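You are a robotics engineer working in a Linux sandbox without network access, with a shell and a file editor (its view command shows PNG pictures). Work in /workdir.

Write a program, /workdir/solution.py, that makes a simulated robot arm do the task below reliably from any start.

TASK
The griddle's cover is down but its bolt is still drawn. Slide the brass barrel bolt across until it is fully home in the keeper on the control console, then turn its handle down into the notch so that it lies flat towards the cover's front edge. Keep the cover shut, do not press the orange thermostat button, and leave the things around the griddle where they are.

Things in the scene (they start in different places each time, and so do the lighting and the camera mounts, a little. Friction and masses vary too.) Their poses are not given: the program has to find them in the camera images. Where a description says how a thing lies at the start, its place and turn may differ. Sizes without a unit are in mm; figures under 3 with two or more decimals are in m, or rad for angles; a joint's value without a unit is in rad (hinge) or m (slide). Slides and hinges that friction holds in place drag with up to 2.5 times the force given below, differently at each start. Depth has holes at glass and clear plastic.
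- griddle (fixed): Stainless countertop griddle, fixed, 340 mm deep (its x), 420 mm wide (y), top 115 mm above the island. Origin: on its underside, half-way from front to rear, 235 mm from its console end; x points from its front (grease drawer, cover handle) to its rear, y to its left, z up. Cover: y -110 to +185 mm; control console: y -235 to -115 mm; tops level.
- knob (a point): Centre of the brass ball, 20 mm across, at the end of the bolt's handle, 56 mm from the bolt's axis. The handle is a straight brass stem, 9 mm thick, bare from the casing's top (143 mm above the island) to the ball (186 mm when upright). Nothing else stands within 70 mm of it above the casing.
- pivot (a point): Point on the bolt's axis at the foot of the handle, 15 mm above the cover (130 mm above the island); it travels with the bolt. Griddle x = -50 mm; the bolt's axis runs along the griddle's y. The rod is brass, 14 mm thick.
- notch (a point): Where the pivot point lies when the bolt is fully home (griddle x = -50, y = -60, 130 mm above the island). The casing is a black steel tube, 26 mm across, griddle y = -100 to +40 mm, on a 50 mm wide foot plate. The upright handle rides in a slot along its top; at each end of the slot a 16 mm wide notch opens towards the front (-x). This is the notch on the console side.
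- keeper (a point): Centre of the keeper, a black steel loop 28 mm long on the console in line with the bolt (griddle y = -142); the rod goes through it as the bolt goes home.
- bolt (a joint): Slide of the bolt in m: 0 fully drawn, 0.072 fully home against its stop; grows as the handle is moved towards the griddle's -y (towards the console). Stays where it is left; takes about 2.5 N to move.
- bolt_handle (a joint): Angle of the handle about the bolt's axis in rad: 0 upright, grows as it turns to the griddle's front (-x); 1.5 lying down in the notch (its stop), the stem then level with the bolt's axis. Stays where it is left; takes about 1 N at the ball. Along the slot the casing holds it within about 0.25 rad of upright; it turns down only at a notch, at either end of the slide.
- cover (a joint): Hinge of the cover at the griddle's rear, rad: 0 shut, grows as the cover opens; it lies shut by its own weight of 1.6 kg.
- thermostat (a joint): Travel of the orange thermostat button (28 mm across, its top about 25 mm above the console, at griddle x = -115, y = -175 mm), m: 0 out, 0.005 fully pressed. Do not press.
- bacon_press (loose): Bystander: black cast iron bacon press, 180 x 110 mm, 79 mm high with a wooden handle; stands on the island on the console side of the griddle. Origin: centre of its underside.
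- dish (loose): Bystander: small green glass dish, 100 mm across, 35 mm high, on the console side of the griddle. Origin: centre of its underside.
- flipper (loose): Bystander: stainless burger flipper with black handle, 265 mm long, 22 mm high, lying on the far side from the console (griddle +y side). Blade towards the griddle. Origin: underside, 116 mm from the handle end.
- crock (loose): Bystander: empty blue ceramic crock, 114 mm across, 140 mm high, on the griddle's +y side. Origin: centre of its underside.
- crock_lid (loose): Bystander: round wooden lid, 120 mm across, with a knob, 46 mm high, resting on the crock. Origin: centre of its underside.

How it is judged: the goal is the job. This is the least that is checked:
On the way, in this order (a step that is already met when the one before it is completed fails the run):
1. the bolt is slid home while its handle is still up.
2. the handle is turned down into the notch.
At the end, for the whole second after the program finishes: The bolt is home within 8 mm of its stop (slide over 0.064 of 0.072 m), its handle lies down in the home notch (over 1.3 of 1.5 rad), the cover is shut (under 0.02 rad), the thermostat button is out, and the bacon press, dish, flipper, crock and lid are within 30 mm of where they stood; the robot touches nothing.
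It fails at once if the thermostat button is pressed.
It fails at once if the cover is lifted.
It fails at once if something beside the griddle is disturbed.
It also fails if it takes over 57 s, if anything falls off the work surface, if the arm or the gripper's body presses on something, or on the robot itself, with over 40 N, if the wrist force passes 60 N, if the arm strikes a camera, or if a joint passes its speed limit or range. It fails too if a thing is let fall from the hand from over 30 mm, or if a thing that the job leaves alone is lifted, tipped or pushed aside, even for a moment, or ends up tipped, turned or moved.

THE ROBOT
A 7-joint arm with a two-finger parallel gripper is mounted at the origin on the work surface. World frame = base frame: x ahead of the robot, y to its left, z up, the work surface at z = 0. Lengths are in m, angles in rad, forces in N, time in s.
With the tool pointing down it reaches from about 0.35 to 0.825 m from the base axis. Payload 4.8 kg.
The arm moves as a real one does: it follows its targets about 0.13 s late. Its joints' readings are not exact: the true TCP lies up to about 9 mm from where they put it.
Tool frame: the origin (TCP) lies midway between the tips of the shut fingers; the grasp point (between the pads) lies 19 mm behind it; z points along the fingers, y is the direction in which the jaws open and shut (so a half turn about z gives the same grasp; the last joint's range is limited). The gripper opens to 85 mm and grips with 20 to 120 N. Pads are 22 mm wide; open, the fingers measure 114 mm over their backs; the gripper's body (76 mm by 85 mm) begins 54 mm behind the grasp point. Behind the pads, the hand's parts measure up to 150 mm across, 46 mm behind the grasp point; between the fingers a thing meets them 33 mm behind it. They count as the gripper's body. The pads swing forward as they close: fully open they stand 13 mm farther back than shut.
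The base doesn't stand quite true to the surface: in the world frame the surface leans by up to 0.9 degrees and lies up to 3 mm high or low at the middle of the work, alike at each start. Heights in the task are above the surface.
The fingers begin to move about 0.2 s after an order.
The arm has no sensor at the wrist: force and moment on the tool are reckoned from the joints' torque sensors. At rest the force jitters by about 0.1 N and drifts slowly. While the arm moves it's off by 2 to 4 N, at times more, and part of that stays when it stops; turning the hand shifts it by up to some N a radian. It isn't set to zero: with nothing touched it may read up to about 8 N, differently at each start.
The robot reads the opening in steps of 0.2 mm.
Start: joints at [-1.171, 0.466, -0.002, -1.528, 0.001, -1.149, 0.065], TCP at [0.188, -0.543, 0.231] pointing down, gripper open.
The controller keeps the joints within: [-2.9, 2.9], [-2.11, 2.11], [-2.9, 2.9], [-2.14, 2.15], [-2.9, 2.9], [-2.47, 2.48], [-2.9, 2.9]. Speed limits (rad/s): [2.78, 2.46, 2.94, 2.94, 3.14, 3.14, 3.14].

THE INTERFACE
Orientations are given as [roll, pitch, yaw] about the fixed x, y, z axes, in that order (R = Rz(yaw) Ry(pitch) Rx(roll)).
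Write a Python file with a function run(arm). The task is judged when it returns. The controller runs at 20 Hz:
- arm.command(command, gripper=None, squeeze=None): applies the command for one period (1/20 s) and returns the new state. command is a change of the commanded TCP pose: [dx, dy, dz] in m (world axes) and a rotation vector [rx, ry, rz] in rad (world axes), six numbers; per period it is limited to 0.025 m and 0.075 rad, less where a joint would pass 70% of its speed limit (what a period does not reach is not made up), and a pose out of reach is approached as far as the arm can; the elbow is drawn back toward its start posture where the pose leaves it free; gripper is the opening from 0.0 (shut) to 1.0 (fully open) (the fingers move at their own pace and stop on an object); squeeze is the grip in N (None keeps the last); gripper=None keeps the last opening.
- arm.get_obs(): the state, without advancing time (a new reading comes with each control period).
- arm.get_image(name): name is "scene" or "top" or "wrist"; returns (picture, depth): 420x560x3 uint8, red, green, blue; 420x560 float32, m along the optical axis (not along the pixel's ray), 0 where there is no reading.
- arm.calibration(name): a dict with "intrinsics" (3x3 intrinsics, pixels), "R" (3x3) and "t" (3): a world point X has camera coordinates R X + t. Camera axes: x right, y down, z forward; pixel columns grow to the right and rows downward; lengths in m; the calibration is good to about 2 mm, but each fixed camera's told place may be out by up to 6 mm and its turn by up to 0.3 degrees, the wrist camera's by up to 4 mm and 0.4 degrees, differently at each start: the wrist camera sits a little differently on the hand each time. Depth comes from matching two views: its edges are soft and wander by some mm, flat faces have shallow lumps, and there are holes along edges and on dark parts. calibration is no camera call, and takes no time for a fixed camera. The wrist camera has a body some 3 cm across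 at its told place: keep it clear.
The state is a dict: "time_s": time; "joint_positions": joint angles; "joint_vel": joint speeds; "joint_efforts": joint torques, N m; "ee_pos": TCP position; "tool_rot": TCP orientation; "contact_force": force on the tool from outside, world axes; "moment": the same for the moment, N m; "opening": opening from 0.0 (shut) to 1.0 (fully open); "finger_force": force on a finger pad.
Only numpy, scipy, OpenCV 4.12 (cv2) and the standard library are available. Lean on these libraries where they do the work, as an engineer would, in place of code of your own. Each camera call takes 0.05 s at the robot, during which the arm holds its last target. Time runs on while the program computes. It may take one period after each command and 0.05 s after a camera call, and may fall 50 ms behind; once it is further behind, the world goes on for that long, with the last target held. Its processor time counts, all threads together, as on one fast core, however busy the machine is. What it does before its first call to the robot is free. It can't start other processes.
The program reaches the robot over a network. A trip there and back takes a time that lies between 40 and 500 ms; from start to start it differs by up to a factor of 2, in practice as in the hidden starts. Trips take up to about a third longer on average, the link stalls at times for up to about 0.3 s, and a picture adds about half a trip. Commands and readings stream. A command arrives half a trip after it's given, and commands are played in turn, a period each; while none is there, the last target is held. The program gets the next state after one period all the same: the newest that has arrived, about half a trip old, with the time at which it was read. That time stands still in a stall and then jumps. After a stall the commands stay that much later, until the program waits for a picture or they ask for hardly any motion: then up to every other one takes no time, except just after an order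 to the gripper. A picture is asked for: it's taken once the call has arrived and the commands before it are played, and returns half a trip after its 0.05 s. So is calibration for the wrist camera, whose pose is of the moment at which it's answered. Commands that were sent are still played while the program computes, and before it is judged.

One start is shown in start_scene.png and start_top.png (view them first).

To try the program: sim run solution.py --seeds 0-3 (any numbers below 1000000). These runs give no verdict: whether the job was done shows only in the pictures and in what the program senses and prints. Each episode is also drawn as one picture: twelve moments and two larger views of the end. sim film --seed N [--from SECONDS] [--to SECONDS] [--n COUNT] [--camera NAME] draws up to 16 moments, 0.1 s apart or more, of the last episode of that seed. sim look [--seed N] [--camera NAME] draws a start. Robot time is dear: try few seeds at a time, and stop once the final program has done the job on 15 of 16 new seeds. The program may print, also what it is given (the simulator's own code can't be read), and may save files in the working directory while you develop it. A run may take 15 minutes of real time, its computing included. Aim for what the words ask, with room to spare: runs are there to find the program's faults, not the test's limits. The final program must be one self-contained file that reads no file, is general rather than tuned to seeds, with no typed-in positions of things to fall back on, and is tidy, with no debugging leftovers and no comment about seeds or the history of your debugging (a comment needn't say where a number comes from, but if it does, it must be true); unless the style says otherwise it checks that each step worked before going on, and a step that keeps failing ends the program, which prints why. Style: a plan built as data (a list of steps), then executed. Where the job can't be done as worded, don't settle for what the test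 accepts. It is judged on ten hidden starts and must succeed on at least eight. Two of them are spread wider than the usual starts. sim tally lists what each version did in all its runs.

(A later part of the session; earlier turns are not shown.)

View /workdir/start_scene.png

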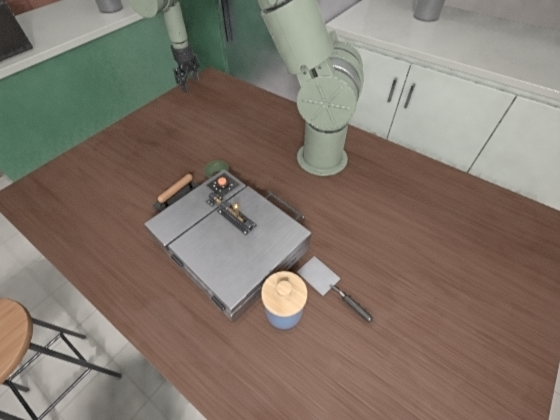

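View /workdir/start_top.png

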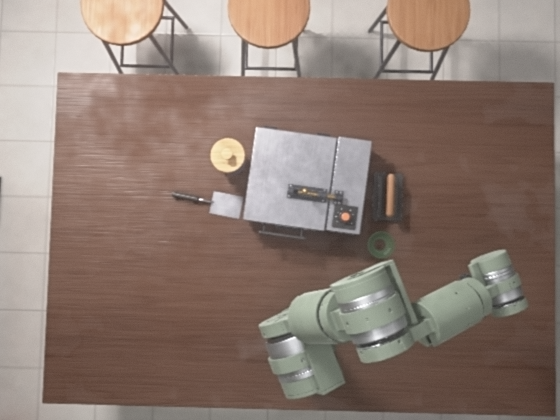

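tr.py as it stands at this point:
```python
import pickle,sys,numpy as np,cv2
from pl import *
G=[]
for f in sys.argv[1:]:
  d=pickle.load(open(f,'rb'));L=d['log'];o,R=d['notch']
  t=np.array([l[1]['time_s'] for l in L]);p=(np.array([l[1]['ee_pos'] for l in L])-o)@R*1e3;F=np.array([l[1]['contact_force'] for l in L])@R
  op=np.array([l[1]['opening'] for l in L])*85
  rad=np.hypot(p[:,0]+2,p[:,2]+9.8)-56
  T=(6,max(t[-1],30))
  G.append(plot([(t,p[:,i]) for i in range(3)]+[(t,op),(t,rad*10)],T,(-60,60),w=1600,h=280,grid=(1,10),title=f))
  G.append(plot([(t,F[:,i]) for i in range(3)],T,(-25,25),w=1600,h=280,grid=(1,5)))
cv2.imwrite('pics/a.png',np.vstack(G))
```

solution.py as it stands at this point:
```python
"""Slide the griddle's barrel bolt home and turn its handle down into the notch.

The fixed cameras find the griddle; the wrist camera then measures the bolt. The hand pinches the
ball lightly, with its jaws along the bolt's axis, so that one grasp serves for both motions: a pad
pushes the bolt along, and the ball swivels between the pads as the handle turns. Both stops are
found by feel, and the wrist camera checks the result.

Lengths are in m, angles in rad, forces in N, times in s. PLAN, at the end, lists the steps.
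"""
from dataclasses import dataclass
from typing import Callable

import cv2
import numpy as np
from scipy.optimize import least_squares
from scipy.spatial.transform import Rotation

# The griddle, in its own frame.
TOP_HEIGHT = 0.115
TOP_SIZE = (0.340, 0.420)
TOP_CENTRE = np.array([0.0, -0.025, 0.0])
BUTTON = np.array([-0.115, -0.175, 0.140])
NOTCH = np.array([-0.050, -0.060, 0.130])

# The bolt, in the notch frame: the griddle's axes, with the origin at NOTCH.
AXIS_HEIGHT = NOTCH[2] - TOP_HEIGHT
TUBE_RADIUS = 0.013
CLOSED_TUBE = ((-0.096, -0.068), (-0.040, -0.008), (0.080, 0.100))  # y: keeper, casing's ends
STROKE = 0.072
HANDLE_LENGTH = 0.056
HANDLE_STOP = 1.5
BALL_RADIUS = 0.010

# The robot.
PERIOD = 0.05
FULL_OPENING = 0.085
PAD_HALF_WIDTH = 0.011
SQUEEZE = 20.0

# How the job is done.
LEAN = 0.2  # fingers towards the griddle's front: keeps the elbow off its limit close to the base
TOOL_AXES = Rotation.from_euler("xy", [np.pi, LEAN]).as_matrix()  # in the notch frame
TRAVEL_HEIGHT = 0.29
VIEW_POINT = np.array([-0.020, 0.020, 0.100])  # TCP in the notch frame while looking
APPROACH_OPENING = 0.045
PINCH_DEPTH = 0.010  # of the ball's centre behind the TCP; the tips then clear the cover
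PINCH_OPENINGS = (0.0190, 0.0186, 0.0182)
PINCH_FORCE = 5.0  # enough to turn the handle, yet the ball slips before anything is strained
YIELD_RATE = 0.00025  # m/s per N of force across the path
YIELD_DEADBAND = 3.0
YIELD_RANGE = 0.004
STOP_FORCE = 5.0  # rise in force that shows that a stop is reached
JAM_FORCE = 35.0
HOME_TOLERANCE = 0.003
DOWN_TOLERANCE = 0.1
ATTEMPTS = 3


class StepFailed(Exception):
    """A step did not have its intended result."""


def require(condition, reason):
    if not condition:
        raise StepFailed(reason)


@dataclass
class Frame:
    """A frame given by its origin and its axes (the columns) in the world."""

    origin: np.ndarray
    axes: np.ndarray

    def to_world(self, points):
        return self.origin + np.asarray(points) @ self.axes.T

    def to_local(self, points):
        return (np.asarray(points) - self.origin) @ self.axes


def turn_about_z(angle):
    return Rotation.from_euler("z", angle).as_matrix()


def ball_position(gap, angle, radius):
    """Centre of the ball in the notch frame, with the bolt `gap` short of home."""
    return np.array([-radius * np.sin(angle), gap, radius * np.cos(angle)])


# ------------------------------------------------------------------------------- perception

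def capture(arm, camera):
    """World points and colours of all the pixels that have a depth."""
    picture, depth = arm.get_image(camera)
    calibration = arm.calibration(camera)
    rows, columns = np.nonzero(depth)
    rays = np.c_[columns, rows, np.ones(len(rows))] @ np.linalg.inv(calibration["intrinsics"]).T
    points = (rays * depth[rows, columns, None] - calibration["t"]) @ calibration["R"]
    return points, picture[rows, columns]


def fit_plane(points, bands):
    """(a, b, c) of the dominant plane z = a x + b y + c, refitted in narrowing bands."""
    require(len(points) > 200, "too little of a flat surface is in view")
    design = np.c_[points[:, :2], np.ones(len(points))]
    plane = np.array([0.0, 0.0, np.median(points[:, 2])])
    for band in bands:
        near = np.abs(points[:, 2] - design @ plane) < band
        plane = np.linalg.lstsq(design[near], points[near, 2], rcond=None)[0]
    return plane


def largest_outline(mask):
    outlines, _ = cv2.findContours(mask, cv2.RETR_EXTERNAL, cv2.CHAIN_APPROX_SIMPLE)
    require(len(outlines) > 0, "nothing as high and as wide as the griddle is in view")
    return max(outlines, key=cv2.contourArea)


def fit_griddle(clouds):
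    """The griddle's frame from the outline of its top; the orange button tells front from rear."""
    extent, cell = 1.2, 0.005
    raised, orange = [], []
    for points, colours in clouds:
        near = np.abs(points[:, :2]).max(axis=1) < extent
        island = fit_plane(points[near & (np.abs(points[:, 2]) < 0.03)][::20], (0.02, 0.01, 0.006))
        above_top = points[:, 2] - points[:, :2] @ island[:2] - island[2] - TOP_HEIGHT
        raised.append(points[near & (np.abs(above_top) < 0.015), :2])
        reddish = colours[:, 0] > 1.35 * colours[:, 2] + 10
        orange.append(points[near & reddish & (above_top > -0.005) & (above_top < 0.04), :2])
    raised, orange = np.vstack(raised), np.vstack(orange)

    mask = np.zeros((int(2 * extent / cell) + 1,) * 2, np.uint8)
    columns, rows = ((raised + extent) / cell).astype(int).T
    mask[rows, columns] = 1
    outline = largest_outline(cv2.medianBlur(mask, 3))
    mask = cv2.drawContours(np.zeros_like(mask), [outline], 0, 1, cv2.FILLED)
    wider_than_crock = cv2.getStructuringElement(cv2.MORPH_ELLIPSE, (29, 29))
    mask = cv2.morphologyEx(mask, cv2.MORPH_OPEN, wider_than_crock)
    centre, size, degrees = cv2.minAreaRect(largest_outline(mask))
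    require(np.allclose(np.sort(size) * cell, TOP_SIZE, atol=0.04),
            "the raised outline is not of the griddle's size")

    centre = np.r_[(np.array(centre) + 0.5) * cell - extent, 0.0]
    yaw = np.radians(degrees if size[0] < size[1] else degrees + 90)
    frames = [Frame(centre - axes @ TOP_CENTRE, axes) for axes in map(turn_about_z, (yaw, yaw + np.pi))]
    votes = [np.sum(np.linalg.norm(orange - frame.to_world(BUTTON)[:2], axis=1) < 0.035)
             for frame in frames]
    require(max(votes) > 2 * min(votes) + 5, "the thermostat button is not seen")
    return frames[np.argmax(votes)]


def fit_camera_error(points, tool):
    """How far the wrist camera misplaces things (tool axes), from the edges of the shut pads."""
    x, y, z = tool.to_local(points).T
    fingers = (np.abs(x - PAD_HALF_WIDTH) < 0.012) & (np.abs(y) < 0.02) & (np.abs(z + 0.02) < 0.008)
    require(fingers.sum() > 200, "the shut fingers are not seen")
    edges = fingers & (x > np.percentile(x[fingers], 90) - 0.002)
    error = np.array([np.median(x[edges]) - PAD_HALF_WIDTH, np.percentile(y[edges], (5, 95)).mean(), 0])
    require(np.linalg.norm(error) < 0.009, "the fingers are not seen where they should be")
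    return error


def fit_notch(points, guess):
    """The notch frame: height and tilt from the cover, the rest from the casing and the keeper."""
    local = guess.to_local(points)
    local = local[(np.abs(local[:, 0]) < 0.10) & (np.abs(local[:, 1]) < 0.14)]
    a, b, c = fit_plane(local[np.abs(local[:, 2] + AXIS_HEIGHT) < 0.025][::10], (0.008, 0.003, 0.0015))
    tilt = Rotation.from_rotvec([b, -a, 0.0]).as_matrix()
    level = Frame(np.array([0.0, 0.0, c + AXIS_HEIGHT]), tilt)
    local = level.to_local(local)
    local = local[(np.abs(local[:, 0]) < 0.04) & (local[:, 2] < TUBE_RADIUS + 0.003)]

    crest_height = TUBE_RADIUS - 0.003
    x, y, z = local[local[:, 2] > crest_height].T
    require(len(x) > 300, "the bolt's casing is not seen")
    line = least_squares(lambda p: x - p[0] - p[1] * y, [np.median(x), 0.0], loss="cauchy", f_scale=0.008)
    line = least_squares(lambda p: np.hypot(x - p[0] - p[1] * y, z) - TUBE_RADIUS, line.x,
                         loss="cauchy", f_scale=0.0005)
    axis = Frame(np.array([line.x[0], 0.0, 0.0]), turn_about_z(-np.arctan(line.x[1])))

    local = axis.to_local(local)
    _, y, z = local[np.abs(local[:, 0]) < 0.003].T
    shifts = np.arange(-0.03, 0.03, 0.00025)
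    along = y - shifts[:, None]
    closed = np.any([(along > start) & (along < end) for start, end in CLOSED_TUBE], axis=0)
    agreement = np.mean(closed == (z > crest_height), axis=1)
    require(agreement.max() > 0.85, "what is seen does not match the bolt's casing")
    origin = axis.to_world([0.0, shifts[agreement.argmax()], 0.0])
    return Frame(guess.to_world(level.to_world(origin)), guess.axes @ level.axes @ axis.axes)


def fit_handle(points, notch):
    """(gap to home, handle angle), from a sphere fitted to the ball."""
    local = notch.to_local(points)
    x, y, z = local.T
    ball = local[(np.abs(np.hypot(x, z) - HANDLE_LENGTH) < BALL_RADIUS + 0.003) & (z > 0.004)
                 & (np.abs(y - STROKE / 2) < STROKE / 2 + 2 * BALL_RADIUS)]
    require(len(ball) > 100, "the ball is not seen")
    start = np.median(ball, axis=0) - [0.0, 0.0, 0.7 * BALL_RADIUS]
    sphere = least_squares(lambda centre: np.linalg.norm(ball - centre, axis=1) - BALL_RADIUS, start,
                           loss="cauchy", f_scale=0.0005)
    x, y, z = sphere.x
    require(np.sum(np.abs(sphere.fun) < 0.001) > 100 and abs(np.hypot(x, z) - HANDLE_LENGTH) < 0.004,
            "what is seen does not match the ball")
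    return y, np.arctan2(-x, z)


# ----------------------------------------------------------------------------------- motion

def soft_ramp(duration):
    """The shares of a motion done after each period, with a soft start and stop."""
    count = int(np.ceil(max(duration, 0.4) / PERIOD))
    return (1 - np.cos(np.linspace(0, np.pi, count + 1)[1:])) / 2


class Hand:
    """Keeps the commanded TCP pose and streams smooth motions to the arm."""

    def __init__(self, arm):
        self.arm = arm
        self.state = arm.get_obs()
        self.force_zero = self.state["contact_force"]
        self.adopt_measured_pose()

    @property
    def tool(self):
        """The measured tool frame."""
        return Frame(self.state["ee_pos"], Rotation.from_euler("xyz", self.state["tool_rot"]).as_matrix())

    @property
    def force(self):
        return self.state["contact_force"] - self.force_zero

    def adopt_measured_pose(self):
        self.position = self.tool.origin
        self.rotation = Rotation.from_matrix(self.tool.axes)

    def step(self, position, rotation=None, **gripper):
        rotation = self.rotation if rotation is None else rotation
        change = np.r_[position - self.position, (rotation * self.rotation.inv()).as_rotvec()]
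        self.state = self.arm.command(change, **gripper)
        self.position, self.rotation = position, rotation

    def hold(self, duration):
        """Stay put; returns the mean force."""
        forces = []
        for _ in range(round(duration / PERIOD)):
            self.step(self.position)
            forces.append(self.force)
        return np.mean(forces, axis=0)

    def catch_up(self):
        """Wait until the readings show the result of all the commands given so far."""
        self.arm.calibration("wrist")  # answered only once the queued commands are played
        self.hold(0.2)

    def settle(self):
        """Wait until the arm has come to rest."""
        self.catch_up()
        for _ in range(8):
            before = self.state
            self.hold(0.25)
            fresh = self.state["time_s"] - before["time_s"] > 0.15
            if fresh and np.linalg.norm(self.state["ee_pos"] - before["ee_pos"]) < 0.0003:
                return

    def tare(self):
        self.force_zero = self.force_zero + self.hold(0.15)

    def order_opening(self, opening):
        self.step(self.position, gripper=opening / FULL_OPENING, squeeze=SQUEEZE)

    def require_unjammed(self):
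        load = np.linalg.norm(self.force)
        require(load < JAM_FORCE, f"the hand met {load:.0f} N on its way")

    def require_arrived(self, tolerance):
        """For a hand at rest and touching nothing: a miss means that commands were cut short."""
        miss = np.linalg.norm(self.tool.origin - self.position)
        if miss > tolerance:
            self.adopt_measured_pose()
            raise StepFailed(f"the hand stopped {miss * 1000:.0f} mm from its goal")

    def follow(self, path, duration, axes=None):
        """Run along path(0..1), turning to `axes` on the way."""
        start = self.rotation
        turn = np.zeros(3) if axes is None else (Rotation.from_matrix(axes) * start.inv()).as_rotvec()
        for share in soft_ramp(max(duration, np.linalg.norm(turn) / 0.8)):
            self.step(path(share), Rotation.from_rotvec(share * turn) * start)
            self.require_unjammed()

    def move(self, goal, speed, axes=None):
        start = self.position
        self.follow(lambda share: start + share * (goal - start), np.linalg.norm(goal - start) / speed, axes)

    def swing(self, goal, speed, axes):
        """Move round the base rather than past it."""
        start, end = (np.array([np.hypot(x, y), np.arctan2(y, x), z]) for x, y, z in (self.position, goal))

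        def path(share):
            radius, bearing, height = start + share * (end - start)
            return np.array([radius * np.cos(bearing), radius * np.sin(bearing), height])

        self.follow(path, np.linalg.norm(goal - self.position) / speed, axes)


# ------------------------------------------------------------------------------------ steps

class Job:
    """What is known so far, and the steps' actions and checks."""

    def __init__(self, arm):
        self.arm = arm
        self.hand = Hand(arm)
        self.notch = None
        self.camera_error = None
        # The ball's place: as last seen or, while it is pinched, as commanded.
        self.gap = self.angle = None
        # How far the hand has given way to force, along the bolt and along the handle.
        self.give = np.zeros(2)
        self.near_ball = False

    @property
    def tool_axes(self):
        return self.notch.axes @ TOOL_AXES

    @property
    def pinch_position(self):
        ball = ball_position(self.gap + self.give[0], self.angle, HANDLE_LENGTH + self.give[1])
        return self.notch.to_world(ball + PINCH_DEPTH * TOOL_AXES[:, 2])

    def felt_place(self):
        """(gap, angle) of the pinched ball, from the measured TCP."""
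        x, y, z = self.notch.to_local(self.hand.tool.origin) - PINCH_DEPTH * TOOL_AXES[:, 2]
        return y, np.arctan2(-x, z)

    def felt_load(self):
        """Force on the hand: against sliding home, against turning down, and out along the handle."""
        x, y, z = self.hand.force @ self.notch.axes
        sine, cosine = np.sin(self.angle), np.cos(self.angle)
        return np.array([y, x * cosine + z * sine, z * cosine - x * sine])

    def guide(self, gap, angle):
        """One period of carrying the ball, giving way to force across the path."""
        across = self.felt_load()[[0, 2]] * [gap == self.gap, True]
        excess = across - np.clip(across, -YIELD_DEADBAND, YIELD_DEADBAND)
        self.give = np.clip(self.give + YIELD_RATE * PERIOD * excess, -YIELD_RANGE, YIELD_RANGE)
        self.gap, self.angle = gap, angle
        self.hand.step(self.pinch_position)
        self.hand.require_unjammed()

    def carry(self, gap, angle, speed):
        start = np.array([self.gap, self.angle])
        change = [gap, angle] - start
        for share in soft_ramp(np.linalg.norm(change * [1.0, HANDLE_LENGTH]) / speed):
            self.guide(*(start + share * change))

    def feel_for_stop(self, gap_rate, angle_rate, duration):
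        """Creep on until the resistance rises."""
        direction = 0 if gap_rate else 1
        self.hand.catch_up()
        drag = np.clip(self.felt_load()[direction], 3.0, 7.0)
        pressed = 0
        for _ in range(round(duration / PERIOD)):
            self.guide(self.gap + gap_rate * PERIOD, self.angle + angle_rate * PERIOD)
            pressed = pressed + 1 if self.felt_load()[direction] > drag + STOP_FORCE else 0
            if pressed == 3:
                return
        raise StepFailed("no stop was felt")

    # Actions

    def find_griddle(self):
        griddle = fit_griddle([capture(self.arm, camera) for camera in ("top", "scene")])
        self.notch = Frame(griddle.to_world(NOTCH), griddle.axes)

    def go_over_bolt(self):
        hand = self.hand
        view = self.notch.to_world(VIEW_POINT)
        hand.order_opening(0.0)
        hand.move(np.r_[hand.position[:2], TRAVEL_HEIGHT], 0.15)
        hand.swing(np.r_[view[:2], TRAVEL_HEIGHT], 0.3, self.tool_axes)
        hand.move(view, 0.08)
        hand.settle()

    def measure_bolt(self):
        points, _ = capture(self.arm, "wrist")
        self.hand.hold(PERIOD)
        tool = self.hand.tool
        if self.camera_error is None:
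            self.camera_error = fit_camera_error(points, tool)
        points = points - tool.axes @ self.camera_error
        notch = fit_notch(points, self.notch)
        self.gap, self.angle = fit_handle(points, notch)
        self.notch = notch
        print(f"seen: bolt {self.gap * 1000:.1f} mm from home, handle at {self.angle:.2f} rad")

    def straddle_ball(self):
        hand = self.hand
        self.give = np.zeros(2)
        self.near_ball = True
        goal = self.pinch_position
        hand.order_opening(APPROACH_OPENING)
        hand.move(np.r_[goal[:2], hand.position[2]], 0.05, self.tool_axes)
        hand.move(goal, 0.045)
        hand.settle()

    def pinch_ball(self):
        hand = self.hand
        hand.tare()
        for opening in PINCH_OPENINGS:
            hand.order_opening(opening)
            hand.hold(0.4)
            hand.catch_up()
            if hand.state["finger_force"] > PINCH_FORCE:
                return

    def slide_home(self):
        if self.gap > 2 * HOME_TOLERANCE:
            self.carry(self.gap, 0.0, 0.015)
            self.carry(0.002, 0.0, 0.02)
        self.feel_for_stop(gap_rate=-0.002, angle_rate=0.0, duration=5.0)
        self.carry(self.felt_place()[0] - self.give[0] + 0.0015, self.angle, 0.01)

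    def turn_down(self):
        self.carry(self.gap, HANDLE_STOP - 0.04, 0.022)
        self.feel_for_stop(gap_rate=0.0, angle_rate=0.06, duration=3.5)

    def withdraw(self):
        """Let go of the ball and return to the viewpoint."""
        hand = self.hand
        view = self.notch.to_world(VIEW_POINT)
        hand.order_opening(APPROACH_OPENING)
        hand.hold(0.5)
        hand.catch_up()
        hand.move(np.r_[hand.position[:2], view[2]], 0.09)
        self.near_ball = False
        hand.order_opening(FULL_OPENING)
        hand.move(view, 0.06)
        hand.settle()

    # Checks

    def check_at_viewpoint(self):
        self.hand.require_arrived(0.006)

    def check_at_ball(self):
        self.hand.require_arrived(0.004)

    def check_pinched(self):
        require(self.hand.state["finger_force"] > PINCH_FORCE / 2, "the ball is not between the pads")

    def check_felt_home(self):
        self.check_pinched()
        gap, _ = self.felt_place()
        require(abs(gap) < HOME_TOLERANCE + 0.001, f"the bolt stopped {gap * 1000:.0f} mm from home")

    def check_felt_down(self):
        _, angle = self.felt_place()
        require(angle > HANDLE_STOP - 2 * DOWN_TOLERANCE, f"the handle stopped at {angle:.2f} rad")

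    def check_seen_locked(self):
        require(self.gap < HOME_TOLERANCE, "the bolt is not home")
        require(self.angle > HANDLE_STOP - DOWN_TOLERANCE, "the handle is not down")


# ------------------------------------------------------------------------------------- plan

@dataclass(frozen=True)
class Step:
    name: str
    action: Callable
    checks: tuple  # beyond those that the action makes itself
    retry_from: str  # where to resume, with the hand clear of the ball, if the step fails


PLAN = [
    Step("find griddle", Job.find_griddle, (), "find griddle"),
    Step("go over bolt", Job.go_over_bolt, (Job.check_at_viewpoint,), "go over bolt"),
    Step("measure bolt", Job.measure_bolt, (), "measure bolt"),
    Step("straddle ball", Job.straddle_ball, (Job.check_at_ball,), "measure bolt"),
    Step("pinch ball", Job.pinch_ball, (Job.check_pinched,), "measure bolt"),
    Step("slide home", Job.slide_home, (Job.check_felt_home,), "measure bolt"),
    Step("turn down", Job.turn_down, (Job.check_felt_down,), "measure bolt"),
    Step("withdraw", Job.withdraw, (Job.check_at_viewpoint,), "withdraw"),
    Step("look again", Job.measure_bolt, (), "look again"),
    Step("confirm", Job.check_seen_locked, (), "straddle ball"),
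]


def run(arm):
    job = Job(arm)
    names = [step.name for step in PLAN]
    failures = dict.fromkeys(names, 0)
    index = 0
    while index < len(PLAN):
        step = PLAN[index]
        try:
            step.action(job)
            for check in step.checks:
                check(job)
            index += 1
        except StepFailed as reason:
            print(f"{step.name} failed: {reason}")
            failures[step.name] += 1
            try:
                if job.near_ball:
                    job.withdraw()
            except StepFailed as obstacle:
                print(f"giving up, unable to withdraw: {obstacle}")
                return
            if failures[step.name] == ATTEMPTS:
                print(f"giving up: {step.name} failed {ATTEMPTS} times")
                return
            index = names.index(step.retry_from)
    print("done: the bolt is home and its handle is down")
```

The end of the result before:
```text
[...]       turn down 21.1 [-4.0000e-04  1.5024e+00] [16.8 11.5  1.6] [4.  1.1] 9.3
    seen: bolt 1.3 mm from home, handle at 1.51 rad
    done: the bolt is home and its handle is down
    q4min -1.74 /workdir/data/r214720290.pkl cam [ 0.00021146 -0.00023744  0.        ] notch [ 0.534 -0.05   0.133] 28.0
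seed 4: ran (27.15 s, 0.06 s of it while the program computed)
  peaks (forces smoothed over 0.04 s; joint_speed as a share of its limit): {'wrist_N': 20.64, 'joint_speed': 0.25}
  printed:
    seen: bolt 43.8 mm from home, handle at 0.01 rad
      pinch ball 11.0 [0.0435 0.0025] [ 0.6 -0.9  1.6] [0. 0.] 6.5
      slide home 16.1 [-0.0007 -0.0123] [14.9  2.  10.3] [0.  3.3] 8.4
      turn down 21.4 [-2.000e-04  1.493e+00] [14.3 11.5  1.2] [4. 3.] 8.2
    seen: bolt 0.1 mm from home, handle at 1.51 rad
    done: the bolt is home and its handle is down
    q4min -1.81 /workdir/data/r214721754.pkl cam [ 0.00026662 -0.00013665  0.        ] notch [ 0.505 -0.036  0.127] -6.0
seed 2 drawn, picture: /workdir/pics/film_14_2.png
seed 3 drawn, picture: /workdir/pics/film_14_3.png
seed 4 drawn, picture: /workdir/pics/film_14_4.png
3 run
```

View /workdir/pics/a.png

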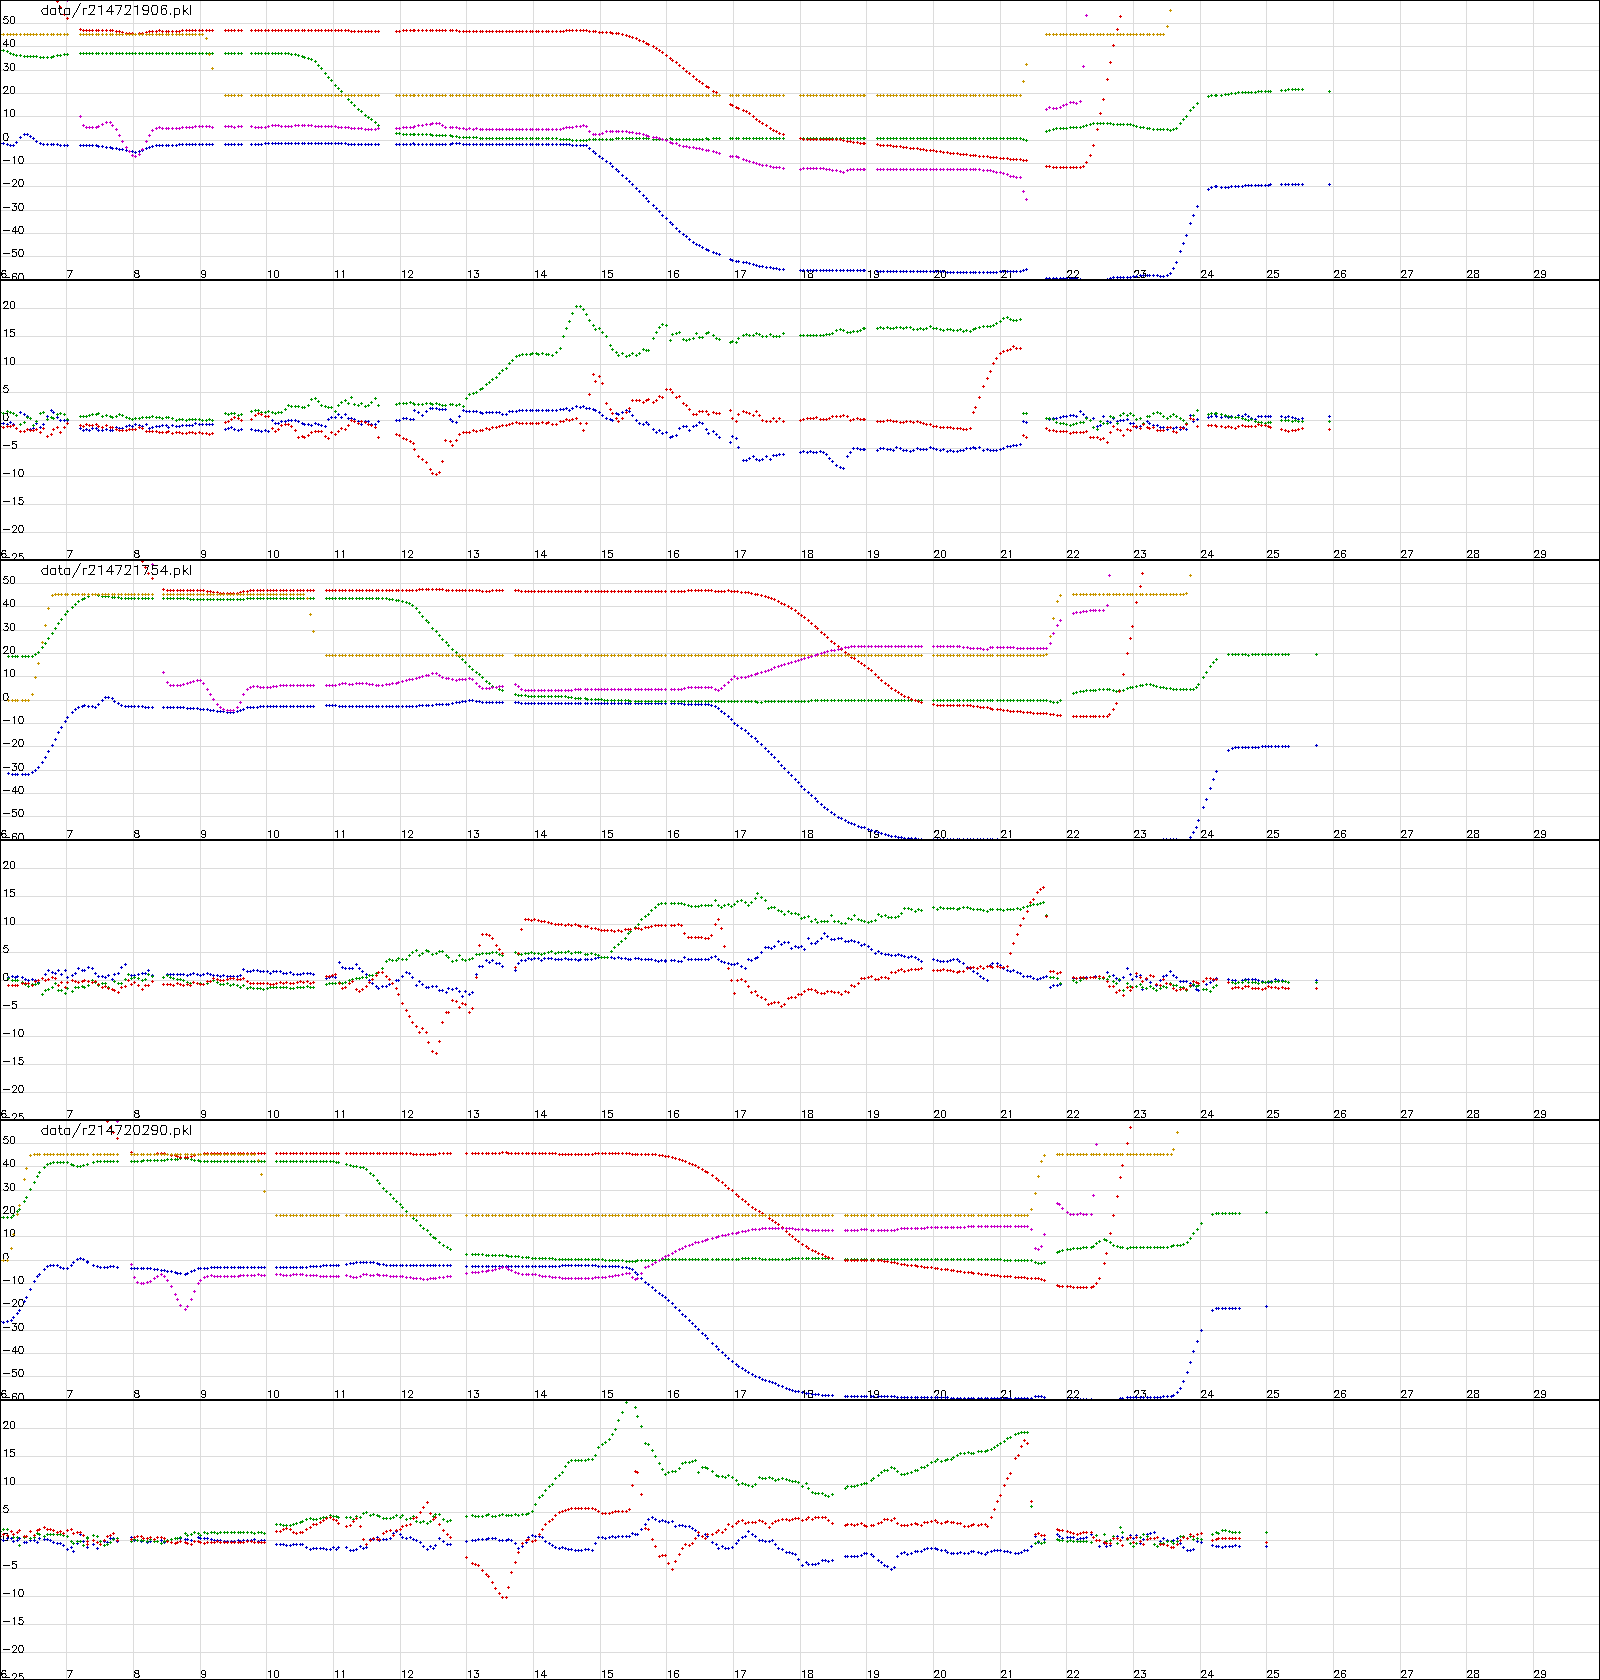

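```bash
cd /workdir; python3 - <<'E'
s=open('solution.py').read()
def rep(a,b):
    global s
    assert s.count(a)==1,a
    s=s.replace(a,b)
rep('''The fixed cameras find the griddle; the wrist camera then measures the bolt. The hand pinches the
ball lightly, with its jaws along the bolt's axis, so that one grasp serves for both motions: a pad
pushes the bolt along, and the ball swivels between the pads as the handle turns. Both stops are
found by feel, and the wrist camera checks the result.
''','''The fixed cameras find the griddle; the wrist camera then measures the bolt. The hand straddles
the ball with its jaws along the bolt's axis, which serves for both motions. For the slide the jaws
stay loose and one pad pushes, so that the hand cannot pull the cover up. For the turn they pinch
lightly and the ball swivels between the pads. Both stops are found by feel, and the wrist camera
checks the result.
''')
rep('''PINCH_OPENINGS =''','''LOOSE_OPENING = 0.0204
PINCH_OPENINGS =''')
rep('''YIELD_RATE = 0.00025  # m/s per N of force across the path
YIELD_DEADBAND = 3.0
YIELD_RANGE = 0.004
''','''YIELD_RATE = 0.00025  # m/s per N of unwanted force across the path
YIELD_RANGE = 0.004
FORCE_NOISE = 3.0
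HOLD_HOME_FORCE = 10.0  # keeps the bolt on its stop while the handle turns
''')
rep("JAM_FORCE = 35.0","JAM_FORCE = 40.0\nUPRIGHT_TOLERANCE = 0.08")
a=s.index("    def guide(self");b=s.index("    # Actions")
s=s[:a]+'''    def guide(self, gap, angle, hold_home):
        """One period of carrying the ball, giving way to force across the path."""
        on_stop, _, outward = self.felt_load()
        unwanted = np.array([on_stop - HOLD_HOME_FORCE if hold_home else 0.0,
                             outward - np.clip(outward, -FORCE_NOISE, FORCE_NOISE)])
        self.give = np.clip(self.give + YIELD_RATE * PERIOD * unwanted, -YIELD_RANGE, YIELD_RANGE)
        self.gap, self.angle = gap, angle
        self.hand.step(self.pinch_position)
        self.hand.require_unjammed()

    def carry(self, gap, angle, speed, hold_home=False):
        start = np.array([self.gap, self.angle])
        change = [gap, angle] - start
        for share in soft_ramp(np.linalg.norm(change * [1.0, HANDLE_LENGTH]) / speed):
            self.guide(*(start + share * change), hold_home)

    def feel_for_stop(self, duration, gap_rate=0.0, angle_rate=0.0):
        """Creep on, sliding or turning, until the resistance has risen for three periods."""
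        turning = angle_rate != 0.0
        direction = 1 if turning else 0
        self.hand.catch_up()
        drag = np.clip(self.felt_load()[direction], FORCE_NOISE, 7.0)
        pressed = 0
        for _ in range(round(duration / PERIOD)):
            self.guide(self.gap + gap_rate * PERIOD, self.angle + angle_rate * PERIOD, hold_home=turning)
            pressed = pressed + 1 if self.felt_load()[direction] > drag + STOP_FORCE else 0
            if pressed == 3:
                return
        raise StepFailed("no stop was felt")

    def set_opening(self, opening):
        self.hand.order_opening(opening)
        self.hand.hold(0.4)
        self.hand.catch_up()

'''+s[b:]
a=s.index("        hand.move(goal, 0.045)");b=s.index("    def withdraw")
s=s[:a]+'''        hand.move(goal, 0.045)
        hand.settle()
        hand.tare()

    def pinch_ball(self):
        for opening in PINCH_OPENINGS:
            self.set_opening(opening)
            if self.hand.state["finger_force"] > PINCH_FORCE:
                return

    def raise_handle(self):
        """Stand a leaning handle upright, clear of the slot's walls."""
        if self.gap > OFF_NOTCH and abs(self.angle) > UPRIGHT_TOLERANCE:
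            self.pinch_ball()
            self.check_pinched()
            self.carry(self.gap, 0.0, 0.015)
            self.hand.catch_up()

    def slide_home(self):
        self.set_opening(LOOSE_OPENING)
        self.carry(min(self.gap, 0.002), self.angle, 0.02)
        self.feel_for_stop(5.0, gap_rate=-0.002)
        felt_gap, _ = self.felt_place()
        self.carry(felt_gap + 0.0015, self.angle, 0.01)

    def turn_down(self):
        self.carry(self.gap, HANDLE_STOP - 0.03, 0.022, hold_home=True)
        self.feel_for_stop(3.5, angle_rate=0.06)

'''+s[b:]
rep('''        hand.order_opening(APPROACH_OPENING)
        hand.hold(0.5)
        hand.catch_up()
''','''        self.set_opening(APPROACH_OPENING)
''')
rep('''    def check_felt_home(self):
        self.check_pinched()
''','''    def check_felt_upright(self):
        gap, angle = self.felt_place()
        require(gap < 2 * OFF_NOTCH or abs(angle) < 2 * UPRIGHT_TOLERANCE, "the handle still leans")

    def check_felt_home(self):
''')
rep("abs(gap) < HOME_TOLERANCE + 0.001","abs(gap) < OFF_NOTCH")
rep("BALL_RADIUS = 0.010\n","BALL_RADIUS = 0.010\nOFF_NOTCH = 0.004  # with a wider gap to home the stem cannot enter the notch\n")
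rep('''    Step("pinch ball", Job.pinch_ball, (Job.check_pinched,), "measure bolt"),
    Step("slide home", Job.slide_home, (Job.check_felt_home,), "measure bolt"),
''','''    Step("raise handle", Job.raise_handle, (Job.check_felt_upright,), "measure bolt"),
    Step("slide home", Job.slide_home, (Job.check_felt_home,), "measure bolt"),
    Step("pinch ball", Job.pinch_ball, (Job.check_pinched,), "measure bolt"),
''')
open('solution.py','w').write(s)
E
cat solution.py devtail.py > t.py; sim run t.py --seeds 5-8; python3 tr.py $(ls -t data/r*.pkl|head -4)
```

View /workdir/pics/a.png

```text
seed 5: ran (29.57 s, 0.05 s of it while the program computed)
  peaks (forces smoothed over 0.04 s; joint_speed as a share of its limit): {'wrist_N': 18.69, 'joint_speed': 0.25}
  printed:
    seen: bolt 37.3 mm from home, handle at -0.05 rad
      slide home 16.2 [-0.0015 -0.0541] [13.1 -1.2  4.1] [ 0.  -0.6] 6.7
      pinch ball 17.0 [-0.0009 -0.0502] [15.3  0.4  7.2] [ 0.  -0.6] 8.0
      turn down 23.8 [-2.0000e-04  1.5302e+00] [ 9.  10.2  4.8] [0.2 1.9] 7.5
    seen: bolt 0.2 mm from home, handle at 1.52 rad
    done: the bolt is home and its handle is down
    q4min -1.76 /workdir/data/r214835204.pkl cam [0.00271942 0.00087663 0.        ] notch [ 0.525 -0.006  0.129] -22.0
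seed 6: ran (28.56 s, 0.06 s of it while the program computed)
  peaks (forces smoothed over 0.04 s; joint_speed as a share of its limit): {'wrist_N': 34.02, 'joint_speed': 0.25}
  printed:
    seen: bolt 42.0 mm from home, handle at -0.08 rad
      slide home 15.8 [-0.002  -0.0736] [13.5  1.5  3.2] [ 0.  -0.2] 6.9
      pinch ball 16.6 [-0.0019 -0.074 ] [20.5  1.6  7. ] [ 0.  -0.2] 10.4
      turn down 22.7 [-1.0000e-03  1.5188e+00] [15.8 10.5  4.2] [4.  2.4] 8.0
    seen: bolt 0.2 mm from home, handle at 1.51 rad
    done: the bolt is home and its handle is down
    q4min -1.78 /workdir/data/r214833010.pkl cam [0.00016677 0.00113025 0.        ] notch [ 0.51  -0.064  0.134] -10.0
seed 7: ran (36.18 s, 0.06 s of it while the program computed)
  peaks (forces smoothed over 0.04 s; joint_speed as a share of its limit): {'wrist_N': 23.71, 'joint_speed': 0.25}
  printed:
    seen: bolt 42.3 mm from home, handle at 0.01 rad
    straddle ball failed: the hand stopped 5 mm from its goal
    seen: bolt 43.7 mm from home, handle at 0.01 rad
      slide home 23.0 [-0.0014  0.0143] [13.6  0.  -1.5] [0. 0.] 6.0
      pinch ball 23.8 [-0.0013  0.014 ] [20.9  0.1  0.4] [0. 0.] 9.5
      turn down 30.3 [1.0000e-04 1.5254e+00] [11.2 10.9  5.1] [4.  2.2] 7.2
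    seen: bolt -0.0 mm from home, handle at 1.51 rad
    done: the bolt is home and its handle is down
    q4min -1.72 /workdir/data/r214842249.pkl cam [-0.00040193 -0.00149734  0.        ] notch [0.522 0.125 0.131] 9.0
seed 8: ran (32.69 s, 0.05 s of it while the program computed)
  peaks (forces smoothed over 0.04 s; joint_speed as a share of its limit): {'wrist_N': 20.08, 'joint_speed': 0.26}
  printed:
    seen: bolt 48.8 mm from home, handle at -0.01 rad
      slide home 19.4 [-0.0007 -0.033 ] [15.2  0.9  8.1] [0.  0.8] 7.6
      pinch ball 20.2 [-0.0002 -0.0322] [17.   0.7 10.1] [0.  0.8] 8.4
      turn down 26.5 [7.0000e-04 1.5006e+00] [10.4  9.1  4.1] [0.3 2.6] 7.4
    seen: bolt 0.7 mm from home, handle at 1.51 rad
    done: the bolt is home and its handle is down
    q4min -1.79 /workdir/data/r214839551.pkl cam [-0.00139928 -0.00173755  0.        ] notch [0.509 0.064 0.13 ] 0.0
seed 5 drawn, picture: /workdir/pics/film_18_5.png
seed 6 drawn, picture: /workdir/pics/film_18_6.png
seed 7 drawn, picture: /workdir/pics/film_18_7.png
seed 8 drawn, picture: /workdir/pics/film_18_8.png
4 run
```

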